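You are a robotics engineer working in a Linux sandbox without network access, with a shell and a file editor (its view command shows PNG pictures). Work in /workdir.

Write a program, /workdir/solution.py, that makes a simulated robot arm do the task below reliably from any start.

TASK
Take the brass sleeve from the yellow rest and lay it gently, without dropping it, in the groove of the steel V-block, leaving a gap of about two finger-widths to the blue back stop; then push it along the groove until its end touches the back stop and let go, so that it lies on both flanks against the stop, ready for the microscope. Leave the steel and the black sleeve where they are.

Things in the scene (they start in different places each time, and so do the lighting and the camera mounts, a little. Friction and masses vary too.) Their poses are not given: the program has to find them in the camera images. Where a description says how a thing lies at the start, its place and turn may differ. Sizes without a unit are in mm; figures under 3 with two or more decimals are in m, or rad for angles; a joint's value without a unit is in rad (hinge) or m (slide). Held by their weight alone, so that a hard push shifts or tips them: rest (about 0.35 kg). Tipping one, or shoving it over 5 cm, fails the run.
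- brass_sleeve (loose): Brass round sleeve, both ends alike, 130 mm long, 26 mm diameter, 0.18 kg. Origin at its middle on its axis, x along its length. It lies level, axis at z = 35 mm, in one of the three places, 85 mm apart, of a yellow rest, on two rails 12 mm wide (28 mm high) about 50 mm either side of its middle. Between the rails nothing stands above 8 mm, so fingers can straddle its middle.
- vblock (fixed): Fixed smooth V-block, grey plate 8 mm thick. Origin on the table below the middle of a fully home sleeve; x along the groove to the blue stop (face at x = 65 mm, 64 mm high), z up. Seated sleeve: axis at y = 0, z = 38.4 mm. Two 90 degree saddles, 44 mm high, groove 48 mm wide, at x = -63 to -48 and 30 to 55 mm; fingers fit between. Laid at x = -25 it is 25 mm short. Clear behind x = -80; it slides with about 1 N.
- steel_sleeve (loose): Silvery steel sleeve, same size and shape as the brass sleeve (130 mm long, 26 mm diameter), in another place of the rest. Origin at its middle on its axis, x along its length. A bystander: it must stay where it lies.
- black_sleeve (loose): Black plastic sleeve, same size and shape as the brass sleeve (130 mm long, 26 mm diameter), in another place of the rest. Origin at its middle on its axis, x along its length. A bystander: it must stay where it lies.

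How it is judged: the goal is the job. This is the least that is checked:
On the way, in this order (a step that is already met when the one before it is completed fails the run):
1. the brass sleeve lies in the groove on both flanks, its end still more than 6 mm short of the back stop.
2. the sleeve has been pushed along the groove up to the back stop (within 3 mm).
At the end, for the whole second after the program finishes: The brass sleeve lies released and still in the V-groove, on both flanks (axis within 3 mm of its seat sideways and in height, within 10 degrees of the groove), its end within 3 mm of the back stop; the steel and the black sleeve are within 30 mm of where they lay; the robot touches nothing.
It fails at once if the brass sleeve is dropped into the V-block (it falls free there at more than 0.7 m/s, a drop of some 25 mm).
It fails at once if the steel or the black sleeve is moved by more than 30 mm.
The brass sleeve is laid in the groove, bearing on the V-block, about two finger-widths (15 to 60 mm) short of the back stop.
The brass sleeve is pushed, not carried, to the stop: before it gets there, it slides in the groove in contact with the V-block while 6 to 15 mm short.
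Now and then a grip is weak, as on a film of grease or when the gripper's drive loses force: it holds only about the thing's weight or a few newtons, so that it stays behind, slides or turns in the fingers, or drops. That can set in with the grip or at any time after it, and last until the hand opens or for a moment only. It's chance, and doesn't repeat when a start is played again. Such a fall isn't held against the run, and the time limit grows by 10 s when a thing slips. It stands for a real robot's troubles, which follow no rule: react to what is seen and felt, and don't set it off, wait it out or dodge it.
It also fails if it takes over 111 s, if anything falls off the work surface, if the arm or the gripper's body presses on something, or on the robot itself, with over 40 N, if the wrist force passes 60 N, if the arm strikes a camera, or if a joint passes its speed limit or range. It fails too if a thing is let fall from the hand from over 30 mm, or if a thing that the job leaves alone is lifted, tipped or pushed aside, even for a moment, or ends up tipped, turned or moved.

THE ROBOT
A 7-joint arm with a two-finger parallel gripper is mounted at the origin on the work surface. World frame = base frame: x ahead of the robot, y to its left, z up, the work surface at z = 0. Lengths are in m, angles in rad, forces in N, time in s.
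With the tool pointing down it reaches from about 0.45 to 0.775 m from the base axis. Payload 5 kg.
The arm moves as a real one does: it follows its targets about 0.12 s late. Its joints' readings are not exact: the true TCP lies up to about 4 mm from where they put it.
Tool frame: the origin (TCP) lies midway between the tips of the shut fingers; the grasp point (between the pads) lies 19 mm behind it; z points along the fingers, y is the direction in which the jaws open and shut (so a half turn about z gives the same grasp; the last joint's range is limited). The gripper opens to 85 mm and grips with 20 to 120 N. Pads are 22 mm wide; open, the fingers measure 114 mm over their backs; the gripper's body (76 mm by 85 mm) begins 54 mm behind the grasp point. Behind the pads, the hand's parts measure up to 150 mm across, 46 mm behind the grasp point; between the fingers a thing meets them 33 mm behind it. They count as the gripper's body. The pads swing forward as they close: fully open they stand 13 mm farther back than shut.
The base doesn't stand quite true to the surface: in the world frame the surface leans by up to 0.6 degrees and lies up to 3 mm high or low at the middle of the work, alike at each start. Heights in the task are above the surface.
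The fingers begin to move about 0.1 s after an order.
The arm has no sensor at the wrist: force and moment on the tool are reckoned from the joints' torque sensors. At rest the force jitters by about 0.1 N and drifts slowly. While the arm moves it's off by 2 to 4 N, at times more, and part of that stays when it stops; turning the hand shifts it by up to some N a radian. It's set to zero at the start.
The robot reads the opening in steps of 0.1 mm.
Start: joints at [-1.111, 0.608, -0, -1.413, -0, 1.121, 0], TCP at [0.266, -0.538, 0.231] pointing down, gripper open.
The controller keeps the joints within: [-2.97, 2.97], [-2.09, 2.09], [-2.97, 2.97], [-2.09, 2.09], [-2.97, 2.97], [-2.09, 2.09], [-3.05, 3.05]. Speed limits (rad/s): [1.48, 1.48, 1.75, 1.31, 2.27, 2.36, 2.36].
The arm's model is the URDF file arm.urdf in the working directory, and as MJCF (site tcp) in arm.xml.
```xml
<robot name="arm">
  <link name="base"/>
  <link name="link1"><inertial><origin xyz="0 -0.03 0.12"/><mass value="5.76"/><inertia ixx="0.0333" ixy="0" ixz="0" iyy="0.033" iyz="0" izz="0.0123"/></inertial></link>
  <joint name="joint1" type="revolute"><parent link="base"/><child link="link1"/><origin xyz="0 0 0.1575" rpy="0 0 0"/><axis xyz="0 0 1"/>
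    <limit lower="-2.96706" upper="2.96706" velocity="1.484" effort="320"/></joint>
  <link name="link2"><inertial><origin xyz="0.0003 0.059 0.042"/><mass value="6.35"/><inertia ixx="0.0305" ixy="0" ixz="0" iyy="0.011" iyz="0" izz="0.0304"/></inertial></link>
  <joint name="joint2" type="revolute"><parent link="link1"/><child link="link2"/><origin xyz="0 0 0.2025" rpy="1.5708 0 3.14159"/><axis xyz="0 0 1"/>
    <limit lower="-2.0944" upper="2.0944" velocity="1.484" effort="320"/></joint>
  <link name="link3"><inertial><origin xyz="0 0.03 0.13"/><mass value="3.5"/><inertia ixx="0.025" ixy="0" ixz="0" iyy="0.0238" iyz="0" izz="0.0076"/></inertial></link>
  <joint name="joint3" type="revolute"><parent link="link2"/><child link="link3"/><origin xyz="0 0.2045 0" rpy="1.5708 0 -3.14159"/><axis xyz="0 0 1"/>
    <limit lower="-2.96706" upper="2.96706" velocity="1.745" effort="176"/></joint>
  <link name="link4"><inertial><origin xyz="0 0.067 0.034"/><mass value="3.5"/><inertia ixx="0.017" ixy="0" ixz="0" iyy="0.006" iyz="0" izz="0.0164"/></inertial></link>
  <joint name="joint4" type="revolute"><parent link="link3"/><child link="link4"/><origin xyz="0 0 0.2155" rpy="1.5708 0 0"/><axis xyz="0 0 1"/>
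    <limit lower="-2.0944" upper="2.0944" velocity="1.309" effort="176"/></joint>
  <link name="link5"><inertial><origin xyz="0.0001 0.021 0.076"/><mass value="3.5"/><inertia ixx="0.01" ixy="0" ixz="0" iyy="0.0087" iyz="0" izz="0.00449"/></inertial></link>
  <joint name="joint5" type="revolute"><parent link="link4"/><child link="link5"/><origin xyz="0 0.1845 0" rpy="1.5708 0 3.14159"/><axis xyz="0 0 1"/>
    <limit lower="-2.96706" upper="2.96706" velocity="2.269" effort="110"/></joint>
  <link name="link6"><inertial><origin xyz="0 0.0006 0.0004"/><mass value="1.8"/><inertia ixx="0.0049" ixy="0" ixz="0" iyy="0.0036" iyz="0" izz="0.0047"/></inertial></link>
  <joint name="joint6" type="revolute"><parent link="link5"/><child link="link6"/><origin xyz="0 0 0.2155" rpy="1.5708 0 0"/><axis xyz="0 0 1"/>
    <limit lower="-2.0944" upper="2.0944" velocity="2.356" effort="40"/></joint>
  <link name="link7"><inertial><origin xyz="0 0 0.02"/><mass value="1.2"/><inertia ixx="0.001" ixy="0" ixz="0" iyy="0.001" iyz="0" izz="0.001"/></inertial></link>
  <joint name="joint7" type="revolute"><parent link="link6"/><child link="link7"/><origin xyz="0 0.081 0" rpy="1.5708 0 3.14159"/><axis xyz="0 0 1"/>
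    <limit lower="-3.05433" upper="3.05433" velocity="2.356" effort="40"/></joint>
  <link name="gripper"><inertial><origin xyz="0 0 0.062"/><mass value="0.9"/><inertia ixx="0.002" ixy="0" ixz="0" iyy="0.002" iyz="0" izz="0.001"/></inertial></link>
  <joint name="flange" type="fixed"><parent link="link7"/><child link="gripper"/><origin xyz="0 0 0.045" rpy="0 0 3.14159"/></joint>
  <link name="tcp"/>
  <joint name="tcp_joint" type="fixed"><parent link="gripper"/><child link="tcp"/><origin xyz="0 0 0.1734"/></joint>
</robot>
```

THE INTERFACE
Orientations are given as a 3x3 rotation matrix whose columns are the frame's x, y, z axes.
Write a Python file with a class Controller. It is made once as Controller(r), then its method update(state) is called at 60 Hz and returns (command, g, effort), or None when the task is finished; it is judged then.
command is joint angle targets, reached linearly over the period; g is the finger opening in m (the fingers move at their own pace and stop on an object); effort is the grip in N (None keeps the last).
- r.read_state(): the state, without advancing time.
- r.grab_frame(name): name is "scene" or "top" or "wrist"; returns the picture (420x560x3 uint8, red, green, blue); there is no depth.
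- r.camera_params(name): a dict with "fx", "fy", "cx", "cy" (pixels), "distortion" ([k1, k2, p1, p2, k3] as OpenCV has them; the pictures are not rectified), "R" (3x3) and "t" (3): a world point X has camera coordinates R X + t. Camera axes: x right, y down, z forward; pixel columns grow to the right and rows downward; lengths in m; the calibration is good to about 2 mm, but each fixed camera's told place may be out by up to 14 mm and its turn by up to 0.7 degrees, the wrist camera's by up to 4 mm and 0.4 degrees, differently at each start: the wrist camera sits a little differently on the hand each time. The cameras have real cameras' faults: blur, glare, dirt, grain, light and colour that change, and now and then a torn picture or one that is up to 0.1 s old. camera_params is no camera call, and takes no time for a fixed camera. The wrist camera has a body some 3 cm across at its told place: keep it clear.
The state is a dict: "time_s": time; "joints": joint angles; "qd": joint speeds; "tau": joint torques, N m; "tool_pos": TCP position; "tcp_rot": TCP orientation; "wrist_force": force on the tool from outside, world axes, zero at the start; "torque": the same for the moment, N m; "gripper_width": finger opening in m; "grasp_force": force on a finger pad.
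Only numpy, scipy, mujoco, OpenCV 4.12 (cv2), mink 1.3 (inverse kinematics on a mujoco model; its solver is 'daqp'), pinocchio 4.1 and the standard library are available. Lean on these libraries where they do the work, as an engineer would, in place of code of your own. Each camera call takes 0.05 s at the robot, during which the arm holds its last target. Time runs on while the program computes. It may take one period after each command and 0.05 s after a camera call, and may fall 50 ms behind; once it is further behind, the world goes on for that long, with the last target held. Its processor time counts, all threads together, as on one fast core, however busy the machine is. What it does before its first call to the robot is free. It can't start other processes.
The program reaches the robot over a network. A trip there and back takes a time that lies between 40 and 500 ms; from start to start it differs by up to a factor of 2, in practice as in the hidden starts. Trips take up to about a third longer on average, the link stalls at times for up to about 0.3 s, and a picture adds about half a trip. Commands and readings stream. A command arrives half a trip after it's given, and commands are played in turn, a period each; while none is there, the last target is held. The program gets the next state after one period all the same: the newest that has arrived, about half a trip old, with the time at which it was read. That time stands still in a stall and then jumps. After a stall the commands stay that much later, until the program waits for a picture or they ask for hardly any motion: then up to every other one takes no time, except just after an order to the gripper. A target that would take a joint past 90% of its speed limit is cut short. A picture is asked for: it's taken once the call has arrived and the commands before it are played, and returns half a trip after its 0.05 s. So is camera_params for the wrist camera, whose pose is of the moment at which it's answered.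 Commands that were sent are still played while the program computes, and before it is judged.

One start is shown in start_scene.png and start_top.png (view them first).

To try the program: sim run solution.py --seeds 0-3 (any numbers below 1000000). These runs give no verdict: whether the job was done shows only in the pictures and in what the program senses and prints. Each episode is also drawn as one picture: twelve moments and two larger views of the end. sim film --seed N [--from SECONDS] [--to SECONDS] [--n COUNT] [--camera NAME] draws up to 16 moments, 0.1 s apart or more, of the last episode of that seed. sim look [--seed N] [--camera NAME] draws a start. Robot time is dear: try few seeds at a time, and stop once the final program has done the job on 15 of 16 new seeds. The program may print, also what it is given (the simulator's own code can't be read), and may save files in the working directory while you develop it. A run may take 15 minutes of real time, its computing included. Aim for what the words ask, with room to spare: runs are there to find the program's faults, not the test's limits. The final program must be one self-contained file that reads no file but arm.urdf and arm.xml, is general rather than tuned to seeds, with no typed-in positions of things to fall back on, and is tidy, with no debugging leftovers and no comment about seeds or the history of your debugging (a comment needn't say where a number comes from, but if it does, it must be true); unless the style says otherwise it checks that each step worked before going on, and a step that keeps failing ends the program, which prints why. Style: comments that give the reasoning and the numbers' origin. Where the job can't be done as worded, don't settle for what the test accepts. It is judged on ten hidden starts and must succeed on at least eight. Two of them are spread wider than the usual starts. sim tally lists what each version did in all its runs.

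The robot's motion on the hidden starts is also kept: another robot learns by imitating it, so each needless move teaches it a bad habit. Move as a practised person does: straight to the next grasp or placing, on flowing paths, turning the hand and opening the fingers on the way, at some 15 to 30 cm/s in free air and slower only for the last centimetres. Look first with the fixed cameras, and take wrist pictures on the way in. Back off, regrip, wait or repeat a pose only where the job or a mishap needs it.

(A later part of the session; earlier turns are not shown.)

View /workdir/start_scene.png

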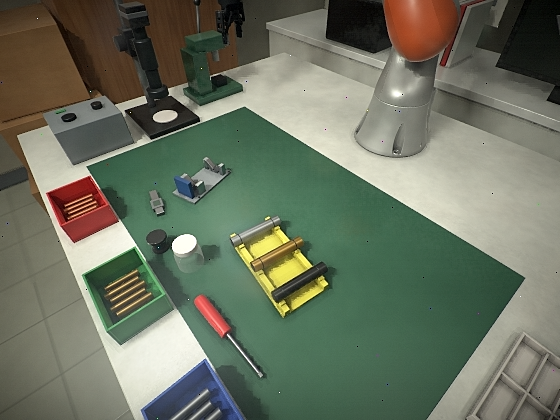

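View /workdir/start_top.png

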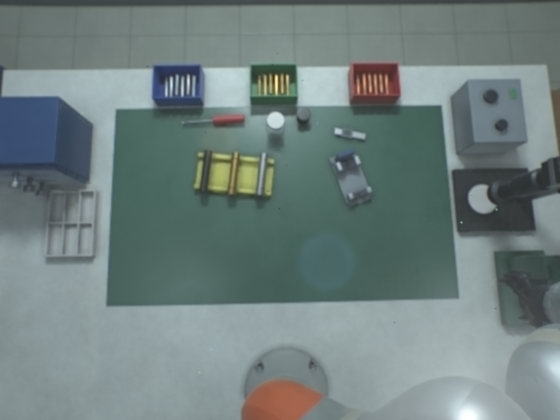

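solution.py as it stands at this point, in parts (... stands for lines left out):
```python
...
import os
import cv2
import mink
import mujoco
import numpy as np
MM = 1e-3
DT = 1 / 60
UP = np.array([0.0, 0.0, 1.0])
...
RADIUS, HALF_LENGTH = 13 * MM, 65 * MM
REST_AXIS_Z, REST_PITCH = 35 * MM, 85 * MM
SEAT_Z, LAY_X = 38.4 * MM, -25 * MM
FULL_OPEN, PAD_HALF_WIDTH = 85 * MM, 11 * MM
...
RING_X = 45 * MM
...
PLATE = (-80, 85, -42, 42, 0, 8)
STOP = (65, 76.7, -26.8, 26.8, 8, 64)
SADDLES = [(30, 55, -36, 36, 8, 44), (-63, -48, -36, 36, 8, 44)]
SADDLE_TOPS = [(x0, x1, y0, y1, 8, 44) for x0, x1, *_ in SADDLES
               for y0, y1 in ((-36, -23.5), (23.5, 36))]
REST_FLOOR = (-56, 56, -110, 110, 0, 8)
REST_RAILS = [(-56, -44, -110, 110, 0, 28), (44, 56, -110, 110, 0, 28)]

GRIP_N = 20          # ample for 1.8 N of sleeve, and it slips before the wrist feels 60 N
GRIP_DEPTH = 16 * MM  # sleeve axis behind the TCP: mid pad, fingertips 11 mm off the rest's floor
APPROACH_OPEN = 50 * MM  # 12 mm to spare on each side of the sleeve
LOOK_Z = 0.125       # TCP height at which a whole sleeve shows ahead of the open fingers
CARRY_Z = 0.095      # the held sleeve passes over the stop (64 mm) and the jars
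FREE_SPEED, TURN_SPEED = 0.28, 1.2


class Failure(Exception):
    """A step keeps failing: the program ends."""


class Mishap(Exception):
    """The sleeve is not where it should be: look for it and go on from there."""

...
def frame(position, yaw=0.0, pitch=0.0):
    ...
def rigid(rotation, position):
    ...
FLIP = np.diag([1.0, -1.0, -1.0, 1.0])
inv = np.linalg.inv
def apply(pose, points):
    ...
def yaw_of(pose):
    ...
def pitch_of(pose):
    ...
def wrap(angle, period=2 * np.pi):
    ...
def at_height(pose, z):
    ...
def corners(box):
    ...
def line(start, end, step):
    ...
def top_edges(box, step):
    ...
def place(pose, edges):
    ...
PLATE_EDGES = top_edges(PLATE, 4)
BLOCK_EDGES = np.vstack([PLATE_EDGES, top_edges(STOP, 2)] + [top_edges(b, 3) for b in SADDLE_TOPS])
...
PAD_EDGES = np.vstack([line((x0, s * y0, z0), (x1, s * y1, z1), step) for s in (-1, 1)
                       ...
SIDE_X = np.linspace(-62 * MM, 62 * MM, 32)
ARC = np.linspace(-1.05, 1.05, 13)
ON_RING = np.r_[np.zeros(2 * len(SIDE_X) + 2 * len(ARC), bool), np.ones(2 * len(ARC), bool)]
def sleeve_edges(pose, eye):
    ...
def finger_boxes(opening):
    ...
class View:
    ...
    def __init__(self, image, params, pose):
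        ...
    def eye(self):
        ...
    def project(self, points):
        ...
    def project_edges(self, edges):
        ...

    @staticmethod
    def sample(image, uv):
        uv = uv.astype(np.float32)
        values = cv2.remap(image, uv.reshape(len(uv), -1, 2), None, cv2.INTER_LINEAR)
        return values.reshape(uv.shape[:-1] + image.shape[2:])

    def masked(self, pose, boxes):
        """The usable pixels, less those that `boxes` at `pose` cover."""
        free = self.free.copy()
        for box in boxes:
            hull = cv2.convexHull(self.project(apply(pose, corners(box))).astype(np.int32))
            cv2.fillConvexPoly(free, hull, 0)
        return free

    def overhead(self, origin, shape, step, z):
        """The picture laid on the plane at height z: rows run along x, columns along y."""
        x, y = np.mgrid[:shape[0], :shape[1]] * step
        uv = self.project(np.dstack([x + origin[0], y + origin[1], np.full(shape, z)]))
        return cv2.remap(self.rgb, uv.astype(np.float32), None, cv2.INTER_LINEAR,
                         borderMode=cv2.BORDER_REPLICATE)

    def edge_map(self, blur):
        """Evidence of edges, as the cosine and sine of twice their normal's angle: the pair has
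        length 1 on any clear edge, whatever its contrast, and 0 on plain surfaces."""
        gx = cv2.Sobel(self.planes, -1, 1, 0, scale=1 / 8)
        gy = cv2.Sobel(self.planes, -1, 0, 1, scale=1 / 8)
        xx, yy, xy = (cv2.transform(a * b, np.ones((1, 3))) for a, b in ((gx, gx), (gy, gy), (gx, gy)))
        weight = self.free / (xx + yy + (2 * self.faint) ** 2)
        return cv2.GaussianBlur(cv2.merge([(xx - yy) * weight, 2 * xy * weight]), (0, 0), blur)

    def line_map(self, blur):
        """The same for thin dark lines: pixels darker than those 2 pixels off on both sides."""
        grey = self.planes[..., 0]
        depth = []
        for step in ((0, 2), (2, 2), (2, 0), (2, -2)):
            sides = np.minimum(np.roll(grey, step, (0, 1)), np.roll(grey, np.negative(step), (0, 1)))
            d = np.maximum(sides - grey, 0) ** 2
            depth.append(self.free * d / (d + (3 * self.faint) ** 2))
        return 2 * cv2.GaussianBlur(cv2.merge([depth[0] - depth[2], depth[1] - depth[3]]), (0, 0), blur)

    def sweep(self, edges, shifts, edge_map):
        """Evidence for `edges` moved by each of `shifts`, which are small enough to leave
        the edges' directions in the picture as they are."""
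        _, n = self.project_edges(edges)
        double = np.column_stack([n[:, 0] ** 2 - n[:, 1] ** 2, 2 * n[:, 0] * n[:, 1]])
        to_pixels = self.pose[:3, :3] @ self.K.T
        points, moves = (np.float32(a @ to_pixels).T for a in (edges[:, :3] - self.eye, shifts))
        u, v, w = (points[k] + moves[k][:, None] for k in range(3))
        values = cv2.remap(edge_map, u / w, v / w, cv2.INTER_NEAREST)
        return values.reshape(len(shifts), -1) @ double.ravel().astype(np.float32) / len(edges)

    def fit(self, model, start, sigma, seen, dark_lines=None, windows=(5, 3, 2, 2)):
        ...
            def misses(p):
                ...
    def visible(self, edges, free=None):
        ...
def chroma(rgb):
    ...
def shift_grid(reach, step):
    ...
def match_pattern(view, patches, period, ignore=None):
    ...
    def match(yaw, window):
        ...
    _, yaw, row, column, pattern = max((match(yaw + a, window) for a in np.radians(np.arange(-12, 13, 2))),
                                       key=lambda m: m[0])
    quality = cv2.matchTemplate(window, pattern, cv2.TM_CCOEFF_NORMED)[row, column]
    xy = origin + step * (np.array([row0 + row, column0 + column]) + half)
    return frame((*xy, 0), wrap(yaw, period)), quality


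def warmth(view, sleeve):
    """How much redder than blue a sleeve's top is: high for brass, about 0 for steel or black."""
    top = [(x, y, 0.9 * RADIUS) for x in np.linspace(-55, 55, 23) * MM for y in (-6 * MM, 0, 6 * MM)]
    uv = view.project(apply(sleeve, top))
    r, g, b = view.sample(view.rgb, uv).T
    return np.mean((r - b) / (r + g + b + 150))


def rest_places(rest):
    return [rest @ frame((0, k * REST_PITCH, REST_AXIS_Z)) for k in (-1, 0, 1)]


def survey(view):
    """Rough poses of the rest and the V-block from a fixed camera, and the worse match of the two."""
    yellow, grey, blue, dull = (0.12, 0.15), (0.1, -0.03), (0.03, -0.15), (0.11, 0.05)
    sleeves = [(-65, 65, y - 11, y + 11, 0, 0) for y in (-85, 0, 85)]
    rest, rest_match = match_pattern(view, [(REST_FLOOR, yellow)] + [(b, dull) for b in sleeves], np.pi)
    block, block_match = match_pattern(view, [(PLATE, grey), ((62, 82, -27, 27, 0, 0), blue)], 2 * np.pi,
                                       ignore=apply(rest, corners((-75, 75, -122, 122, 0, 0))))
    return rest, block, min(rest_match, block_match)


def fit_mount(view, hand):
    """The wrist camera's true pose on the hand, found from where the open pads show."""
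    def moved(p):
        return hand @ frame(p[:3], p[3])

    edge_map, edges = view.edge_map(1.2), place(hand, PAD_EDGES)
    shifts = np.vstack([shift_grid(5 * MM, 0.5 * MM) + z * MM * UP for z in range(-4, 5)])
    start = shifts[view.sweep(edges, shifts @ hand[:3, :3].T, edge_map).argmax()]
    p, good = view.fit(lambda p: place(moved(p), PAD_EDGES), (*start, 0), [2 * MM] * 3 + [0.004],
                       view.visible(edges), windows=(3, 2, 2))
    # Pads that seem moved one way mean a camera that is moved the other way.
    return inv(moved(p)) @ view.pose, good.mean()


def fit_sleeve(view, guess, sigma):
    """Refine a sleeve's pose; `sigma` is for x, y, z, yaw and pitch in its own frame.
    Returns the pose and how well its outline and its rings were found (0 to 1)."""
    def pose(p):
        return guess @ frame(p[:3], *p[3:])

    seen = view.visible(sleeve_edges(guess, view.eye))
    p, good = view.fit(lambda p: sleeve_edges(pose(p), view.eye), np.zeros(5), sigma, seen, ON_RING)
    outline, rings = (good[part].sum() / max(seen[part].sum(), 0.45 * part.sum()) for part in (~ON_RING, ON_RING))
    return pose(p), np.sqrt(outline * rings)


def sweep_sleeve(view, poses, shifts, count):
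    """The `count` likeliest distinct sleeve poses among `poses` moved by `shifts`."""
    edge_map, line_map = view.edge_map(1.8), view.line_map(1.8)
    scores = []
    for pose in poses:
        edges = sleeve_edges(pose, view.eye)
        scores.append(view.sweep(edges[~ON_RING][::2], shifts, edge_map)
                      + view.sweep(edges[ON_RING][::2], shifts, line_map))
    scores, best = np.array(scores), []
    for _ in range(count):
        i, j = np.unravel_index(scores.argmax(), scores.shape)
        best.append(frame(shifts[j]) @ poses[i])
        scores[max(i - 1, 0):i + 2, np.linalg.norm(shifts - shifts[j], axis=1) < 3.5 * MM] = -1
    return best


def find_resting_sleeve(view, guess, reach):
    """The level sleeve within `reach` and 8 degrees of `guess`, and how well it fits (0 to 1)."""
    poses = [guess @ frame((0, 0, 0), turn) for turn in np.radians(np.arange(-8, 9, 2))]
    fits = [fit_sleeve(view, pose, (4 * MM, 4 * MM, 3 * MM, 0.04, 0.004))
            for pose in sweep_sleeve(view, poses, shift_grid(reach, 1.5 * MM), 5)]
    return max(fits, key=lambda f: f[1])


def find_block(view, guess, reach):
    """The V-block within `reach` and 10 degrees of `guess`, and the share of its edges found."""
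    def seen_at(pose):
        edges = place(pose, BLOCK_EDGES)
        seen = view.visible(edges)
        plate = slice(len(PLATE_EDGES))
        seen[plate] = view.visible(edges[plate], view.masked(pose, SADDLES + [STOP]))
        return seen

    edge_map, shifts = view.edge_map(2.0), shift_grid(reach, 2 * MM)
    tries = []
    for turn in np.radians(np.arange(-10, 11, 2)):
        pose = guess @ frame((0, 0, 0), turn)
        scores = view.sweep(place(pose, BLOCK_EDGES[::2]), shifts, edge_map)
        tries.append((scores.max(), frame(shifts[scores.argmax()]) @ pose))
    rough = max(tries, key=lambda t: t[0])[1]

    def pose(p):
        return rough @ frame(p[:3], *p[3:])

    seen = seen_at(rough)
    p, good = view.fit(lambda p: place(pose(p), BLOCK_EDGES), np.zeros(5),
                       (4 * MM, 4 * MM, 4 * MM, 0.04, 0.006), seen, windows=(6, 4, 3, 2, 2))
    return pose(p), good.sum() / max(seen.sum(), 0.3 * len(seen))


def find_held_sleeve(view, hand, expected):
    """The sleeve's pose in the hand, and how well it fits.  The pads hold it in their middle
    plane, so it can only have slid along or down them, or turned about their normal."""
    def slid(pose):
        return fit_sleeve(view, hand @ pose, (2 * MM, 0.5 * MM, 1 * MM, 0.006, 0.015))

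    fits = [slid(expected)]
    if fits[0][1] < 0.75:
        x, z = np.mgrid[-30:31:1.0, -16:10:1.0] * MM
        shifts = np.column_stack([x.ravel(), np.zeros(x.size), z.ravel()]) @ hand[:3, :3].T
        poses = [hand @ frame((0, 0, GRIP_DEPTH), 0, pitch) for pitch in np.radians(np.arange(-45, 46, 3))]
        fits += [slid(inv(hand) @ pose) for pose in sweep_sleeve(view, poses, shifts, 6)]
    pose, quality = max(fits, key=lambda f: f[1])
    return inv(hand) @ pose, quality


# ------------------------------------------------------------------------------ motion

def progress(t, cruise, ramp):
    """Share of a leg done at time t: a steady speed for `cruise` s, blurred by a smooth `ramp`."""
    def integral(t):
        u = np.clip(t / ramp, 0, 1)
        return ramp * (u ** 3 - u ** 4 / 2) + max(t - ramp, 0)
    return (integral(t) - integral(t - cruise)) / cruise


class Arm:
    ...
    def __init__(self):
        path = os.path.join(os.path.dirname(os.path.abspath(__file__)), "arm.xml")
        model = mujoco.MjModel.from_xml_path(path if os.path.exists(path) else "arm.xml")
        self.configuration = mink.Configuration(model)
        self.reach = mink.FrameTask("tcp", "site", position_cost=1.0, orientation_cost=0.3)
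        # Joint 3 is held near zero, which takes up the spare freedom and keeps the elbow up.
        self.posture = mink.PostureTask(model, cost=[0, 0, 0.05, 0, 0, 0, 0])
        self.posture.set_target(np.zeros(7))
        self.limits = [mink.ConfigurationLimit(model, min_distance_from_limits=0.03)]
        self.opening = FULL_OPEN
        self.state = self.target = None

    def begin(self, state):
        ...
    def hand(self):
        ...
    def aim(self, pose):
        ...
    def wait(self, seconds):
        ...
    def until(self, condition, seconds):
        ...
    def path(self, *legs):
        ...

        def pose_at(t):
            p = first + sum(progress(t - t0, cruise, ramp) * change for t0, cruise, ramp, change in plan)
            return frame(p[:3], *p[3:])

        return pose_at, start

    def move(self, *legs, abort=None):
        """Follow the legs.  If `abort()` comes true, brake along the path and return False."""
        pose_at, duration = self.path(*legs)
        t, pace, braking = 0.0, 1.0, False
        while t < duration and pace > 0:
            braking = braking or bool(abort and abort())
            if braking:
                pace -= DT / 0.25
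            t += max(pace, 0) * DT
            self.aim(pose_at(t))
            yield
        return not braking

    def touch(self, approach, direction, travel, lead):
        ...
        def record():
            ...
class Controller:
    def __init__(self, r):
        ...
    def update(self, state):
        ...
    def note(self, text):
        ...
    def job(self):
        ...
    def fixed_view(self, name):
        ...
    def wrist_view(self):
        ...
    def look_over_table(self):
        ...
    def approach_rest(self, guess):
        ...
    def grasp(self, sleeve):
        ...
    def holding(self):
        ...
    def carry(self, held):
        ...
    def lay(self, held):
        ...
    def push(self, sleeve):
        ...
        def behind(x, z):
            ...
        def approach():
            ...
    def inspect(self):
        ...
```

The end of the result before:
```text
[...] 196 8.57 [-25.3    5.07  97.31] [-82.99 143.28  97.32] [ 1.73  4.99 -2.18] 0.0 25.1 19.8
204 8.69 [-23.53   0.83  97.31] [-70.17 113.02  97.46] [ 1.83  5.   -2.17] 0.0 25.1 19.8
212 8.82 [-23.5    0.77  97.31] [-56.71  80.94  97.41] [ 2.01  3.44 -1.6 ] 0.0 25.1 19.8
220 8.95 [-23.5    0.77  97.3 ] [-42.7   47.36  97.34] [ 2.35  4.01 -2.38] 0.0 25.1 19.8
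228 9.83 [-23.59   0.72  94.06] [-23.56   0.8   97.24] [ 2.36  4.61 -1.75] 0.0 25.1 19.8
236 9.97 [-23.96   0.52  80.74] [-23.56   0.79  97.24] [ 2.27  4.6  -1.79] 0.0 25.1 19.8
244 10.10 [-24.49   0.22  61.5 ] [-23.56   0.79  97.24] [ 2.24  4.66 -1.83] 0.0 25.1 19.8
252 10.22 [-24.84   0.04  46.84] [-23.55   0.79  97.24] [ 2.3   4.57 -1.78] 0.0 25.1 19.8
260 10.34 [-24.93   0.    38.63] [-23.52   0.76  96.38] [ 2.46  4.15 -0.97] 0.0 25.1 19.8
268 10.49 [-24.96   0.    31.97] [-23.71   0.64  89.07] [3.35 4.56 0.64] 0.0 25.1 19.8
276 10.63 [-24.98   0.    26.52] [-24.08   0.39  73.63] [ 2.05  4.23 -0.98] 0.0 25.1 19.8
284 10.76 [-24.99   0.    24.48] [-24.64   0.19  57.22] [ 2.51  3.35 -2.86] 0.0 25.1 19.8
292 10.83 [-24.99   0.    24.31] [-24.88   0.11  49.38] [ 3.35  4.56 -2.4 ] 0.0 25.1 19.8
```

```bash
cd /workdir; python - <<'E'
s=open('solution.py').read()
def rep(a,b):
    global s
    assert s.count(a)==1,a
    s=s.replace(a,b)
def between(a,b,new):
    global s
    i=s.index(a);j=s.index(b,i) if b else len(s)
    s=s[:i]+new+s[j:]
rep("import os\n","import os\nfrom functools import cached_property\n")
between("GRIP_N = 20","class Failure",'''SLEEVE_BOX = (-65, 65, -13, 13, -13, 13)

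GRIP_N = 20              # the gripper's least, and ample for 1.8 N of sleeve
GRIP_DEPTH = 19 * MM     # the sleeve's axis goes to the grasp point, this far behind the TCP
LOOK_Z = 0.125           # TCP height at which a whole sleeve shows ahead of the open fingers
SEARCH_Z = 0.19          # TCP height at which the wrist camera covers half a metre of mat
CARRY_Z = 0.095          # the held sleeve passes some 35 mm over the stop
FREE_SPEED, TURN_SPEED = 0.28, 1.2
# Shares of a model's edges found in a picture: clean fits give 0.8 or more.
GOOD_FIT, FAIR_FIT = 0.7, 0.5
BRASS_WARMTH = 0.04      # see warmth(): brass gives 0.07 to 0.2, the other two under 0.02


''')
rep('''    def edge_map(self, blur):''','''    @cached_property
    def edge_map(self):''')
rep("(0, 0), blur)\n\n    def line_map(self, blur):","(0, 0), 1.8)\n\n    @cached_property\n    def line_map(self):")
rep("depth[1] - depth[3]]), (0, 0), blur)","depth[1] - depth[3]]), (0, 0), 1.8)")
rep("def sweep(self, edges, shifts, edge_map):","def sweep(self, edges, shifts, dark_lines=False):")
rep("cv2.remap(edge_map, u / w","cv2.remap(self.line_map if dark_lines else self.edge_map, u / w")
rep("edge_map, edges = view.edge_map(1.2), place(hand, PAD_EDGES)","edges = place(hand, PAD_EDGES)")
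rep("shifts @ hand[:3, :3].T, edge_map)","shifts @ hand[:3, :3].T)")
rep("edge_map, shifts = view.edge_map(2.0), shift_grid(reach, 2 * MM)","shifts = shift_grid(reach, 1.5 * MM)")
rep("BLOCK_EDGES[::2]), shifts, edge_map)","BLOCK_EDGES[::2]), shifts)")
rep('''    def masked(self''','''    def hide(self, pose, boxes):
        """Leave out the pixels that `boxes` at `pose` cover from now on."""
        self.free = self.masked(pose, boxes)
        for name in ("edge_map", "line_map"):
            self.__dict__.pop(name, None)

    def masked(self''')
between("def warmth(","def rest_places",'''def warmth_at(view, points):
    """How much redder than blue the picture is; the 150 keeps grain in dark parts from counting."""
    r, g, b = view.sample(view.rgb, view.project(points)).T
    return (r - b) / (r + g + b + 150)


def warmth(view, sleeve):
    """High for a brass sleeve, about 0 for a steel or a black one."""
    top = [(x, y, 0.9 * RADIUS) for x in np.linspace(-55, 55, 23) * MM for y in (-6 * MM, 0, 6 * MM)]
    return warmth_at(view, apply(sleeve, top)).mean()


''')
between("def survey(","def fit_mount",'''def around(rest):
    return apply(rest, corners((-75, 75, -122, 122, 0, 0)))


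def survey(view):
    """Rough poses of the rest and the V-block from a fixed camera, and the worse match of the two."""
    yellow, grey, blue, dull = (0.12, 0.15), (0.1, -0.03), (0.03, -0.15), (0.11, 0.05)
    sleeves = [((-65, 65, y - 11, y + 11, 0, 0), dull) for y in (-85, 0, 85)]
    rest, rest_match = match_pattern(view, [(REST_FLOOR, yellow)] + sleeves, np.pi)
    block, block_match = match_pattern(view, [(PLATE, grey), (STOP, blue)], 2 * np.pi, around(rest))
    return rest, block, min(rest_match, block_match)


'''.replace("(STOP, blue)","((62, 82, -27, 27, 0, 0), blue)"))
rep("def fit_sleeve(view, guess, sigma):","def fit_sleeve(view, guess, sigma, windows=(5, 3, 2, 2)):")
rep("sigma, seen, ON_RING)","sigma, seen, ON_RING, windows)")
between("def sweep_sleeve","def find_block",'''def sweep_sleeve(view, poses, shifts, count):
    """The `count` likeliest distinct (score, pose) of a sleeve, among `poses` moved by `shifts`."""
    scores = []
    for pose in poses:
        edges = sleeve_edges(pose, view.eye)
        scores.append(view.sweep(edges[~ON_RING][::2], shifts) + view.sweep(edges[ON_RING][::2], shifts, True))
    scores, best = np.array(scores), []
    for _ in range(count):
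        i, j = np.unravel_index(scores.argmax(), scores.shape)
        best.append((scores[i, j], frame(shifts[j]) @ poses[i]))
        scores[max(i - 1, 0):i + 2, np.linalg.norm(shifts - shifts[j], axis=1) < 3.5 * MM] = -1
    return best


def find_level_sleeve(view, guess, reach):
    """The level sleeve within `reach` and 8 degrees of `guess`, and how well it fits."""
    poses = [guess @ frame((0, 0, 0), turn) for turn in np.radians(np.arange(-8, 9, 2))]
    fits = [fit_sleeve(view, pose, (4 * MM, 4 * MM, 3 * MM, 0.04, 0.004))
            for _, pose in sweep_sleeve(view, poses, shift_grid(reach, 1.5 * MM), 5)]
    return max(fits, key=lambda f: f[1])


def find_stray_sleeve(view, centre, reach, table_z):
    """The brass sleeve, lying anyhow within `reach` of `centre`, and how well it fits."""
    tile, tries = 0.1, []
    # Heights of its middle and slopes: on the mat, on a fixture, across the other sleeves, leaning.
    for z, slope in ((13, 0), (36, 0), (58, 0), (26, 12), (38, 24)):
        points = shift_grid(reach, 2.5 * MM) + (centre[0], centre[1], table_z + z * MM)
        points = points[:32000][view.visible(points[:32000])] if len(points) <= 32000 else points
        points = points[warmth_at(view, points) > BRASS_WARMTH]
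        cells = np.floor((points[:, :2] - centre[:2]) / tile + 0.5)
        for cell in np.unique(cells, axis=0):
            inside = points[(cells == cell).all(1)]
            middle = inside.mean(0)
            poses = [frame(middle, yaw, np.radians(slope))
                     for yaw in np.radians(np.arange(0, 360 if slope else 180, 4))]
            tries += sweep_sleeve(view, poses, inside - middle, 2)
    tries = [t for t in sorted(tries, key=lambda t: -t[0]) if warmth(view, t[1]) > BRASS_WARMTH]
    fits = [fit_sleeve(view, pose, (8 * MM, 8 * MM, 12 * MM, 0.08, 0.12), (8, 6, 4, 3, 2, 2))
            for _, pose in tries[:16]]
    return max((f for f in fits if warmth(view, f[0]) > BRASS_WARMTH), key=lambda f: f[1], default=(None, 0))


'''.replace("        points = points[:32000][view.visible(points[:32000])] if len(points) <= 32000 else points\n","").replace("shift_grid(reach, 2.5 * MM)","shift_grid(reach, max(2 * MM, reach / 88))"))
rep("(2 * MM, 0.5 * MM, 1 * MM, 0.006, 0.015)","(2 * MM, 0.5 * MM, 3 * MM, 0.006, 0.015)")
rep("for pose in sweep_sleeve(view, poses, shifts, 6)","for _, pose in sweep_sleeve(view, poses, shifts, 6)")
rep("np.mgrid[-30:31:1.0, -16:10:1.0]","np.mgrid[-30:31:1.0, -20:8:1.0]")

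rep('''def progress(t''','''def within_reach(hand):
    """Whether the elbow's range (about 20 to 117 degrees of bend, in arm.xml's geometry) lets
    the wrist, 299 mm behind the TCP, be this far from the shoulder."""
    return 0.428 < np.linalg.norm(apply(hand, 0.299 * UP) - 0.36 * UP) < 0.805


def viewpoint(pose, z):
    """A level hand pose at height z over `pose`, or as near to that as the arm reaches."""
    xy = pose[:2, 3]
    radius = np.linalg.norm(xy)
    return frame((*(xy / radius * np.clip(radius, 0.44, 0.78)), z), yaw_of(pose))


def clearance(points, obstacles):
    """The least distance from `points` to any of the (pose, box) `obstacles`; negative inside."""
    least = np.inf
    for pose, box in obstacles:
        local, bounds = apply(inv(pose), points), np.array(box) * MM
        least = min(least, np.maximum(bounds[::2] - local, local - bounds[1::2]).max(1).min())
    return least


def finger_points(opening):
    """Points in the hand frame on the room that the fingers sweep as they close on a sleeve."""
    y = opening / MM / 2
    # Rows of height, half width, inner and outer face: pad tips, their backing, the links.
    rows = [(0, 11, 13, y + 8), (10, 11, 13, y + 15), (25, 11, 13, y + 15), (42, 19, 13, y + 25), (60, 19, 0, 75)]
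    return np.array([(x, side * across, z) for z, half, inner, outer in rows for x in (-half, 0, half)
                     for side in (-1, 1) for across in np.linspace(inner, outer, 5)]) * MM


def plan_grasp(sleeve, obstacles):
    """The hand pose and opening for a grasp that keeps the fingers 3 mm off the obstacles.

    The choice is the full depth at the sleeve's middle with 12 mm to spare on each side.  A fallen
    sleeve may need a shallower, narrower or off-centre one, as far as the pads then still fit
    between the saddles, and a tilt that brings the wrist within reach.
    """
    options = [(abs(along) / 3 + (19 - depth) + (50 - opening) / 4 + abs(tilt) / 4, along, depth, opening, tilt)
               for along in (0, -4, -8, 6, 12, 18, 24, 30) for depth in (19, 16, 13, 11, 9, 7, 5, 3, 2)
               for opening in (50, 42, 35) for tilt in (0, 8, -8, 16, -16)]
    steepest = np.radians(25)
    for _, along, depth, opening, tilt in sorted(options):
        pitch = np.clip(pitch_of(sleeve), -steepest, steepest) + np.radians(tilt)
        hand = frame(apply(sleeve, (along * MM, 0, 0)), yaw_of(sleeve), pitch) @ frame(-depth * MM * UP)
        if within_reach(hand) and clearance(apply(hand, finger_points(opening * MM)), obstacles) > 2.9 * MM:
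            return hand, opening * MM
    raise Failure("the sleeve lies out of reach, or where the fingers can't get round it")


def progress(t''')
rep("        self.opening = FULL_OPEN\n        self.state","        self.top_speeds = 0.7 * np.array([1.48, 1.48, 1.75, 1.31, 2.27, 2.36, 2.36])\n        self.opening = FULL_OPEN\n        self.state")
between("    def move(self",None,'''    def transit(self, pose, ramp=0.5):
        """Legs for a level run to `pose`: straight, or bent round the base where it passes too near."""
        a, b = self.target[:3, 3], pose[:3, 3]
        span = b - a
        u = -(a[:2] @ span[:2]) / (span[:2] @ span[:2] + 1e-9)
        legs = [(pose, FREE_SPEED, ramp)]
        if 0.1 < u < 0.9 and np.linalg.norm((a + u * span)[:2]) < 0.44:
            via = a + u * span
            via[:2] *= 0.46 / np.linalg.norm(via[:2])
            yaw = (1 - u) * yaw_of(self.target) + u * yaw_of(pose)
            legs.insert(0, (frame(via, yaw), FREE_SPEED, ramp))
        return legs

    def move(self, *legs, check=None):
        """Follow the legs.  If `check()` returns a complaint, brake along the path and raise it."""
        pose_at, duration = self.path(*legs)
        t, pace, complaint = 0.0, 1.0, None
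        while t < duration and pace > 0:
            complaint = complaint or (check and check())
            before = self.configuration.q.copy()
            t += pace * DT
            self.aim(pose_at(t))
            # Near full stretch the elbow would turn too fast: the path is then run more slowly.
            haste = (abs(self.configuration.q - before) / DT / self.top_speeds).max()
            pace = min(pace - DT / 0.25 if complaint else pace + DT / 0.25, pace / max(haste, 1e-3), 1.0)
            yield
        if complaint:
            raise Mishap(complaint)

    def touch(self, approach, direction, expected, travel, leads):
        """Run the `approach` motion, then creep on along `direction` until the hand feels
        resistance.  Returns how far past `expected` that was, or None if there was none in `travel`.

        The arm is stiff and news of a contact takes some 0.7 s to turn into a command, so a slow
        speed alone is no protection.  The command is never more than a lead ahead of the newest
        reading, which bounds the force however the link stalls.  The lead shrinks from the first
        of `leads` to the second on the way to the expected contact.
        """
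        readings = []

        def record():
            readings.append((self.state["tool_pos"] @ direction, -self.state["wrist_force"] @ direction))

        for _ in approach:
            record()
            yield
        origin, sent = self.target, 0.0
        for _ in range(round((3 + 1.5 * travel / min(leads)) / DT)):
            record()
            done, force = np.array(readings).T
            done -= origin[:3, 3] @ direction
            # The force reading has an offset of several N that depends on the motion, so it is
            # compared with its level just before.  It ripples by 1 N in a creep, and by more
            # while the arm is still braking.
            before = force[(done > done[-1] - 8 * MM) & (done < done[-1] - 0.4 * MM)]
            if len(before) and force[-3:].min() - np.median(before) > (3.5 if done[-1] > -MM else 8):
                self.aim(frame(done[-3] * direction) @ origin)
                return done[-3] - expected
            if done[-1] > travel - 0.3 * MM:
                break
            lead = np.interp(sent, (0, expected), leads)
            sent = max(sent, min(sent + lead / 0.7 * DT, max(done[-1], 0) + lead, travel))
            self.aim(frame(sent * direction) @ origin)
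            yield
        return None


# ---------------------------------------------------------------------------- the task

class Controller:
    def __init__(self, r):
        cv2.setNumThreads(1)
        self.r = r
        self.arm = Arm()
        self.arm.begin(r.read_state())
        # The arm is still, so the told pose gives the camera's mount; later poses then follow
        # from the joint readings without another trip over the network.
        self.wrist = r.camera_params("wrist")
        self.mount = inv(self.arm.hand) @ inv(rigid(self.wrist["R"], self.wrist["t"]))
        self.mount_known = False
        self.rest = self.block = None
        self.block_known = False
        self.bystanders = []
        self.last_seen = None  # where the brass sleeve was last known to be
        self.steps = self.job()

    def update(self, state):
        self.arm.state = state
        try:
            next(self.steps)
        except StopIteration:
            return None
        except Failure as reason:
            print(f"Giving up: {reason}")
            return None
        return self.arm.configuration.q.copy(), self.arm.opening, GRIP_N

    def note(self, text):
        print(f"{self.arm.state['time_s']:5.1f} s  {text}")

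    def job(self):
        sleeve = yield from self.approach_rest(self.look_over_table())
        laid = False
        for _ in range(5):
            try:
                if not (self.seated(sleeve) and (laid or self.gap(sleeve) > 17 * MM)):
                    laid = False
                    held = yield from self.grasp(sleeve)
                    held = yield from self.carry(held)
                    sleeve = yield from self.lay(held)
                laid = True
                yield from self.push(sleeve)
                sleeve = yield from self.inspect()
                if self.seated(sleeve) and self.gap(sleeve) < 2 * MM:
                    self.note(f"done: the sleeve is seated, {self.gap(sleeve) / MM:.1f} mm from the stop by sight")
                    return
                self.note("the sleeve is not home yet")
            except Mishap as mishap:
                self.note(str(mishap))
                sleeve = yield from self.recover()
        raise Failure("the sleeve is not home after five tries")

    def seated(self, sleeve):
        """Whether the sleeve lies in both saddles; past x = -33 mm it would be off the front one."""
        local = inv(self.block) @ sleeve
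        x, y, z = local[:3, 3]
        return (self.block_known and -33 * MM < x < 5 * MM and abs(y) < 3 * MM and abs(z - SEAT_Z) < 4 * MM
                and abs(local[0, 0]) > np.cos(np.radians(4)))

    def gap(self, sleeve):
        return -(inv(self.block) @ sleeve)[0, 3]

    def table_z(self, pose):
        """The surface's height under `pose`, taken from the nearer fixture."""
        known = [self.rest, self.block] if self.block_known else [self.rest]
        return min(known, key=lambda f: np.linalg.norm(f[:3, 3] - pose[:3, 3]))[2, 3]

    def obstacles(self, near):
        return ([(at_height(near, self.table_z(near)), (-500, 500, -500, 500, -500, 0))]
                + [(self.rest, box) for box in [REST_FLOOR] + REST_RAILS]
                + [(self.block, box) for box in [PLATE, STOP] + SADDLES]
                + [(pose, SLEEVE_BOX) for pose in self.bystanders])

    # Looking

    def fixed_view(self, name):
        params = self.r.camera_params(name)
        return View(self.r.grab_frame(name), params, inv(rigid(params["R"], params["t"])))

    def wrist_view(self):
        """A wrist picture with the fingers masked.  The arm lags 0.12 s and a picture may be
        0.1 s old, hence the short rest before it."""
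        yield from self.arm.wait(0.2)
        image = self.r.grab_frame("wrist")
        self.arm.state = self.r.read_state()
        hand, opening = self.arm.hand, self.arm.state["gripper_width"]
        view = View(image, self.wrist, hand @ self.mount)
        if not self.mount_known and opening > FULL_OPEN - MM:
            mount, quality = fit_mount(view, hand)
            self.note(f"DBG mount {(mount[:3, 3] - self.mount[:3, 3]) / MM} {quality:.2f}")
            if quality > FAIR_FIT:
                self.mount, self.mount_known = mount, True
                view.pose = hand @ mount
        view.hide(hand, finger_boxes(opening))
        return view

    def look(self, find):
        """What `find(view)` makes of a wrist picture, or None if it keeps fitting badly.  A poor
        fit earns a second picture (it may be torn) and then one from aside (glare or dirt)."""
        tries = []
        for attempt in range(3):
            if attempt == 2:
                yield from self.arm.move((frame((0, 25 * MM, 15 * MM)) @ self.arm.target, 0.15, 0.3))
            tries.append(find((yield from self.wrist_view())))
            if tries[-1][1] > GOOD_FIT:
                break
        result, quality = max(tries, key=lambda t: t[1])
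        return result if quality > FAIR_FIT else None

    def look_over_table(self):
        """Place the rest and the V-block roughly.  Returns the rest's three places, the one
        most like brass first."""
        for name in ("top", "scene", "top", "scene"):
            view = self.fixed_view(name)
            self.rest, self.block, quality = survey(view)
            self.note(f"DBG survey {quality:.2f}")
            if quality > FAIR_FIT:
                return sorted(rest_places(self.rest), key=lambda pose: -warmth(view, pose))
        raise Failure("the fixed cameras do not show the rest and the V-block")

    # Steps

    def approach_rest(self, places):
        """Go over the brass sleeve and return its pose."""
        for guess in places:
            def find(view):
                # A fixed camera may be out by 14 mm and 0.7 degrees: some 30 mm on the table.
                pose, quality = find_level_sleeve(view, guess, 36 * MM)
                self.note(f"DBG sleeve {pose[:3, 3] / MM} {(pose[:3, 3] - guess[:3, 3]) / MM} {quality:.2f} warm {warmth(view, pose):.2f}")
                return (pose, warmth(view, pose)), quality * self.mount_known

            yield from self.arm.move(*self.arm.transit(viewpoint(guess, LOOK_Z), 0.6))
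            sleeve, colour = (yield from self.look(find)) or (None, 0)
            if colour > BRASS_WARMTH:
                # What the fixed camera had wrong here, it has wrong for everything.
                self.block = frame(sleeve[:3, 3] - guess[:3, 3]) @ self.block
                correction = at_height(sleeve, sleeve[2, 3]) @ inv(guess)
                self.rest = correction @ self.rest
                self.bystanders = [correction @ pose for pose in places if pose is not guess]
                return sleeve
        raise Failure("the wrist camera does not show a brass sleeve on the rest")

    def holding(self):
        return abs(self.arm.state["gripper_width"] - 2 * RADIUS) < 3 * MM

    def check_hold(self):
        if not self.holding():
            return "the sleeve has slipped out of the fingers"
        self.last_seen = self.arm.hand
        return None

    def grasp(self, sleeve):
        """Take hold of the sleeve; returns its pose in the hand."""
        arm = self.arm
        self.last_seen = sleeve
        grip, arm.opening = plan_grasp(sleeve, self.obstacles(sleeve))
        opening = arm.opening
        yield from arm.move((frame(55 * MM * UP) @ grip, 0.18, 0.4), (grip, 0.11, 0.4))
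        for _ in range(3):
            arm.opening = 0.0
            # Closing and the news of it take about 1 s.
            if (yield from arm.until(lambda: self.holding() and arm.state["grasp_force"] > 0.6 * GRIP_N, 1.8)):
                held = inv(grip) @ sleeve
                return frame((held[0, 3], 0, held[2, 3]), 0, pitch_of(held))
            if not self.holding():
                break
            self.note("the grip feels weak: taking hold again")
            arm.opening = opening
            yield from arm.until(lambda: not self.holding(), 1.5)
        raise Mishap("the fingers did not get hold of the sleeve")

    def carry(self, held):
        """Bring the sleeve over the groove, and see there where the V-block is and how the
        sleeve now sits in the hand.  Returns the latter."""
        arm = self.arm
        yield from arm.move((at_height(arm.target, CARRY_Z), 0.17, 0.45),
                            (viewpoint(self.block @ frame((LAY_X, 0, 0)), CARRY_Z), FREE_SPEED, 0.5),
                            check=self.check_hold)

        def find(view):
            if complaint := self.check_hold():
                raise Mishap(complaint)
            seen, held_fit = find_held_sleeve(view, arm.hand, held)
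            view.hide(arm.hand @ seen, [(-65, 66, -14, 14, -10, 10)])
            block, block_fit = find_block(view, self.block, 33 * MM)
            self.note(f"DBG held {seen[:3, 3] / MM} {np.degrees([yaw_of(seen), pitch_of(seen)])} {held_fit:.2f}")
            self.note(f"DBG block {block[:3, 3] / MM} {(block[:3, 3] - self.block[:3, 3]) / MM} {np.degrees(pitch_of(block)):.2f} {block_fit:.2f}")
            return (seen, block), min(held_fit, block_fit)

        found = yield from self.look(find)
        if found is None:
            raise Failure("the wrist camera does not show the V-block and the held sleeve")
        seen, self.block = found
        self.block_known = True
        return seen

    def lay(self, held):
        """Lower the sleeve until it is felt to bear on the saddles and let go; returns its pose."""
        arm = self.arm
        laid = self.block @ frame((LAY_X, 0, SEAT_Z))
        down = laid @ inv(held)
        # Sight gives the height to about 2 mm; the rest of the guard allows for a late slip.
        guard = 5 * MM
        approach = arm.move((frame(30 * MM * UP) @ down, 0.15, 0.35), (frame(guard * UP) @ down, 0.06, 0.35),
                            check=self.check_hold)
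        # The held sleeve meets the saddles with about 17 N per mm of lead.
        miss = yield from arm.touch(approach, -UP, guard, guard + 4 * MM, (2.0 * MM, 0.9 * MM))
        self.note(f"DBG laid {miss and miss / MM}")
        still_held = self.holding()
        arm.opening = 42 * MM
        yield from arm.wait(0.2)
        if miss is None or abs(miss) > 3.5 * MM or not still_held:
            self.last_seen = laid
            raise Mishap("the sleeve was not felt to settle where expected")
        return laid

    def push(self, sleeve):
        """Hop behind the sleeve, shutting the fingers, and slide it until the stop is felt."""
        arm = self.arm
        self.last_seen = sleeve
        start = -self.gap(sleeve) - 12 * MM

        def behind(x, lean, lift=0.0):
            # The pads' edge meets the top of the sleeve's end, with the tips 6 mm below its axis.
            return (self.block @ frame((x - HALF_LENGTH, 0, SEAT_Z + RADIUS + lift), 0, lean)
                    @ frame((-PAD_HALF_WIDTH, 0, -RADIUS - 6 * MM)))

        # Close to the base, the hand leans forward to keep the wrist within the elbow's range.
        lean = next((a for a in np.radians(np.arange(0, 31, 3)) if within_reach(behind(start, a))), None)
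        if lean is None:
            raise Failure("the place behind the sleeve is out of reach")
        hop, guard = 38 * MM, 2.5 * MM
        legs = [(behind(start, lean, hop), 0.17, 0.3), (behind(start, lean), 0.11, 0.3),
                (behind(-guard, lean), 0.04, 0.3)]
        over = legs[0][0][2, 3]
        if arm.target[2, 3] < over:
            legs.insert(0, (at_height(arm.target, over), 0.15, 0.3))

        def approach():
            for _ in arm.move(*legs):
                if arm.target[2, 3] > over - 12 * MM:
                    arm.opening = 0.0
                yield

        # Sideways the arm gives more: about 12 N per mm of lead.
        miss = yield from arm.touch(approach(), self.block[:3, 0], guard, guard + 4 * MM, (1.6 * MM, 1.2 * MM))
        self.note(f"DBG pushed {miss and miss / MM}")

    def inspect(self):
        """Withdraw upwards and return the sleeve's pose as seen from there."""
        arm = self.arm
        back = frame(-6 * MM * self.block[:3, 0]) @ arm.target
        yield from arm.move((back, 0.05, 0.2), (frame(45 * MM * UP) @ back, 0.15, 0.3),
                            (viewpoint(self.block @ frame((-40 * MM, 0, 0)), LOOK_Z), 0.2, 0.4))
        sleeve = yield from self.look(
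            lambda view: find_level_sleeve(view, self.block @ frame((-10 * MM, 0, SEAT_Z)), 21 * MM))
        if sleeve is None:
            raise Mishap("the sleeve does not show in the groove")
        self.note(f"DBG final {(inv(self.block) @ sleeve)[:3, 3] / MM}")
        return sleeve

    # Recovery

    def recover(self):
        """Rise with the hand open, find the brass sleeve wherever it lies and return its pose."""
        arm = self.arm
        spot, rise = self.last_seen, []
        if arm.target[2, 3] < CARRY_Z - 5 * MM:
            arm.opening = 42 * MM
            rise = [(at_height(arm.target, CARRY_Z), 0.15, 0.4)]
            yield from arm.wait(0.2)
        for source in ("where it was", "scene", "top", "rest", "block"):
            if source in ("scene", "top"):
                spot, _ = match_pattern(self.fixed_view(source), [(SLEEVE_BOX, (0.15, 0.15))], np.pi,
                                        around(self.rest))
            elif source != "where it was":
                spot = self.rest if source == "rest" else self.block
            for _ in arm.move(*rise, (viewpoint(frame(spot[:3, 3], yaw_of(arm.target)), SEARCH_Z), FREE_SPEED, 0.5)):
                if arm.target[2, 3] > CARRY_Z - 10 * MM:
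                    arm.opening = FULL_OPEN
                yield
            rise = []
            view = yield from self.wrist_view()
            rough, quality = find_stray_sleeve(view, arm.target[:3, 3], 0.24, self.table_z(spot))
            self.note(f"DBG stray {source} {quality:.2f} {rough is not None and rough[:3, 3] / MM}")
            if quality > FAIR_FIT:
                sleeve = yield from self.close_in(rough)
                if sleeve is not None:
                    return sleeve
        raise Failure("the brass sleeve can't be found")

    def lined_up(self, sleeve):
        """The same sleeve, with the end that is nearer to the groove's direction as its front."""
        return sleeve if sleeve[:3, 0] @ self.block[:3, 0] > 0 else sleeve @ frame((0, 0, 0), np.pi)

    def close_in(self, rough):
        """Go over a stray sleeve and return its exact pose, or None if it isn't there."""
        arm = self.arm

        def find(view):
            table_z = self.table_z(rough)
            pose, quality = find_stray_sleeve(view, rough[:3, 3], 40 * MM, table_z)
            # One view tells slope and height poorly, so a sleeve that is all but level is taken as level.
            if quality > FAIR_FIT and abs(pitch_of(pose)) < np.radians(3):
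                pose, quality = fit_sleeve(view, at_height(pose, pose[2, 3]), (4 * MM, 4 * MM, 3 * MM, 0.04, 0.004))
            if np.linalg.norm(self.block[:2, 3] - rough[:2, 3]) < 0.12:
                block, block_fit = find_block(view, self.block, 33 * MM)
                if block_fit > GOOD_FIT:
                    self.block, self.block_known = block, True
            self.note(f"DBG close {quality:.2f} {pose is not None and (pose[:3, 3] / MM, np.degrees([yaw_of(pose), pitch_of(pose)]))}")
            return pose, quality

        yield from arm.move(*arm.transit(viewpoint(self.lined_up(rough), LOOK_Z + 15 * MM)))
        sleeve = yield from self.look(find)
        return None if sleeve is None else self.lined_up(sleeve)
''')
open('solution.py','w').write(s)
E
cat solution.py dev/wrap.py > dev/run.py; sim run dev/run.py --seeds 2-7
```

```text
seed 2: ran (24.43 s, 0.33 s of it while the program computed)
  peaks (forces smoothed over 0.04 s; joint_speed as a share of its limit): {'wrist_N': 17.65, 'joint_speed': 0.56}
  printed:
      0.2 s  DBG survey 0.83
      5.8 s  DBG mount [ 3.16 -0.19  0.62] 0.86
      5.8 s  DBG sleeve [600.02 309.38  33.3 ] [-19.98  -2.62  -1.7 ] 1.00 warm 0.17
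     11.5 s  DBG held [ 0.78  0.31 19.54] [-0.31 -2.46] 0.80
     11.5 s  DBG block [ 559.18 -191.95   -1.99] [ 3.16  6.67 -0.29] 0.26 0.93
     15.4 s  DBG laid -0.5347065613994879
     20.8 s  DBG pushed -0.16321097771970555
     22.8 s  DBG final [-0.11  0.15 38.09]
     22.8 s  done: the sleeve is seated, 0.1 mm from the stop by sight
    data/r980126.pkl
seed 3: ran (23.73 s, 0.32 s of it while the program computed)
  peaks (forces smoothed over 0.04 s; joint_speed as a share of its limit): {'wrist_N': 16.62, 'joint_speed': 0.39}
  printed:
      0.2 s  DBG survey 0.87
      5.2 s  DBG mount [-0.27 -1.1  -1.16] 0.85
      5.2 s  DBG sleeve [621.31 126.16  33.4 ] [-2.69 10.16 -1.6 ] 0.91 warm 0.17
     10.2 s  DBG held [ 0.87  0.04 14.24] [ 0.04 -5.92] 0.75
     10.2 s  DBG block [ 518.92 -146.27   -1.72] [-2.39  3.57 -0.12] 0.23 0.95
     15.2 s  DBG laid 0.8872160556295744
     20.1 s  DBG pushed -0.22031515417169972
     22.1 s  DBG final [-0.34 -0.06 38.76]
     22.1 s  done: the sleeve is seated, 0.3 mm from the stop by sight
    data/r614953.pkl
seed 4: ran (23.99 s, 0.27 s of it while the program computed)
  peaks (forces smoothed over 0.04 s; joint_speed as a share of its limit): {'wrist_N': 16.97, 'joint_speed': 0.44}
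  printed:
      0.2 s  DBG survey 0.88
      5.5 s  DBG mount [-0.48 -1.32  3.55] 0.92
      5.5 s  DBG sleeve [586.81 219.32  33.68] [10.81  6.32 -1.32] 0.97 warm 0.17
     10.5 s  DBG held [-0.53  0.09 18.48] [ 0.02 -0.03] 0.94
     10.5 s  DBG block [ 633.89 -122.97   -1.12] [-0.92 -5.28  0.2 ] 0.16 0.86
     15.3 s  DBG laid 0.6609809369002165
     20.4 s  DBG pushed 0.14000911568573743
     22.4 s  DBG final [ 0.06 -0.26 38.41]
     22.4 s  done: the sleeve is seated, -0.1 mm from the stop by sight
    data/r433155.pkl
seed 5: ran (27.02 s, 0.27 s of it while the program computed)
  peaks (forces smoothed over 0.04 s; joint_speed as a share of its limit): {'wrist_N': 19.9, 'joint_speed': 0.42}
  printed:
      0.2 s  DBG survey 0.88
      5.5 s  DBG mount [-2.61  0.11  2.23] 0.92
      5.5 s  DBG sleeve [418.8  272.69  32.96] [ 0.8   2.59 -2.04] 0.96 warm 0.16
     10.9 s  DBG held [-0.39  0.04 18.79] [ 0.1  -0.37] 0.83
     10.9 s  DBG block [ 553.2  -166.19   -1.52] [ 0.4  -0.78  0.52] 0.51 0.93
     16.1 s  DBG laid 1.1815060933101995
     23.5 s  DBG pushed 0.35758792185553107
     25.4 s  DBG final [ 0.39 -0.2  38.56]
     25.4 s  done: the sleeve is seated, -0.4 mm from the stop by sight
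    data/r830326.pkl
seed 6: ran (24.15 s, 0.28 s of it while the program computed)
  peaks (forces smoothed over 0.04 s; joint_speed as a share of its limit): {'wrist_N': 15.62, 'joint_speed': 0.41}
  printed:
      0.2 s  DBG survey 0.87
      5.7 s  DBG mount [-0.01 -0.   -2.69] 0.85
      5.7 s  DBG sleeve [542.12 279.39  33.71] [ 6.33  7.95 -1.29] 0.96 warm 0.12
     11.2 s  DBG held [-0.29  0.2  18.76] [-0.04 -0.11] 0.85
     11.2 s  DBG block [ 592.16 -179.44   -2.57] [-6.18  0.6  -1.28] 0.07 0.87
     15.1 s  DBG laid -0.8284461321158695
     20.5 s  DBG pushed 0.5711410914383562
     22.6 s  DBG final [ 0.69 -0.15 39.74]
     22.6 s  done: the sleeve is seated, -0.7 mm from the stop by sight
    data/r299339.pkl
seed 7: ran (26.78 s, 1.07 s of it while the program computed)
  peaks (forces smoothed over 0.04 s; joint_speed as a share of its limit): {'wrist_N': 41.1, 'joint_speed': 0.45}
  printed:
      0.3 s  DBG survey 0.86
      5.6 s  DBG mount [ 0.13 -2.57 -0.56] 0.88
      5.6 s  DBG sleeve [578.32 168.73  33.62] [ 2.32  4.73 -1.38] 0.96 warm 0.10
     10.4 s  DBG held [ 0.01 -0.02 19.23] [ 0.03 -0.3 ] 0.90
     10.4 s  DBG block [490.59 -33.02  -0.76] [-3.73 -1.75  0.61] 0.38 0.96
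     12.5 s  DBG laid -4.469010715637124
     12.7 s  the sleeve was not felt to settle where expected
     15.3 s  DBG stray where it was 0.95 [465.68 -28.46  34.54]
     17.7 s  DBG close 0.99 (array([466.13, -28.52,  36.12]), array([169.72,  -0.04]))
     23.0 s  DBG pushed 0.533347988726176
     25.2 s  DBG final [-0.29 -0.03 38.61]
     25.2 s  done: the sleeve is seated, 0.3 mm from the stop by sight
    data/r561726.pkl
seed 2 drawn, picture: /workdir/pics/film_11_2.png
seed 3 drawn, picture: /workdir/pics/film_11_3.png
seed 4 drawn, picture: /workdir/pics/film_11_4.png
seed 5 drawn, picture: /workdir/pics/film_11_5.png
seed 6 drawn, picture: /workdir/pics/film_11_6.png
seed 7 drawn, picture: /workdir/pics/film_11_7.png
6 run
```

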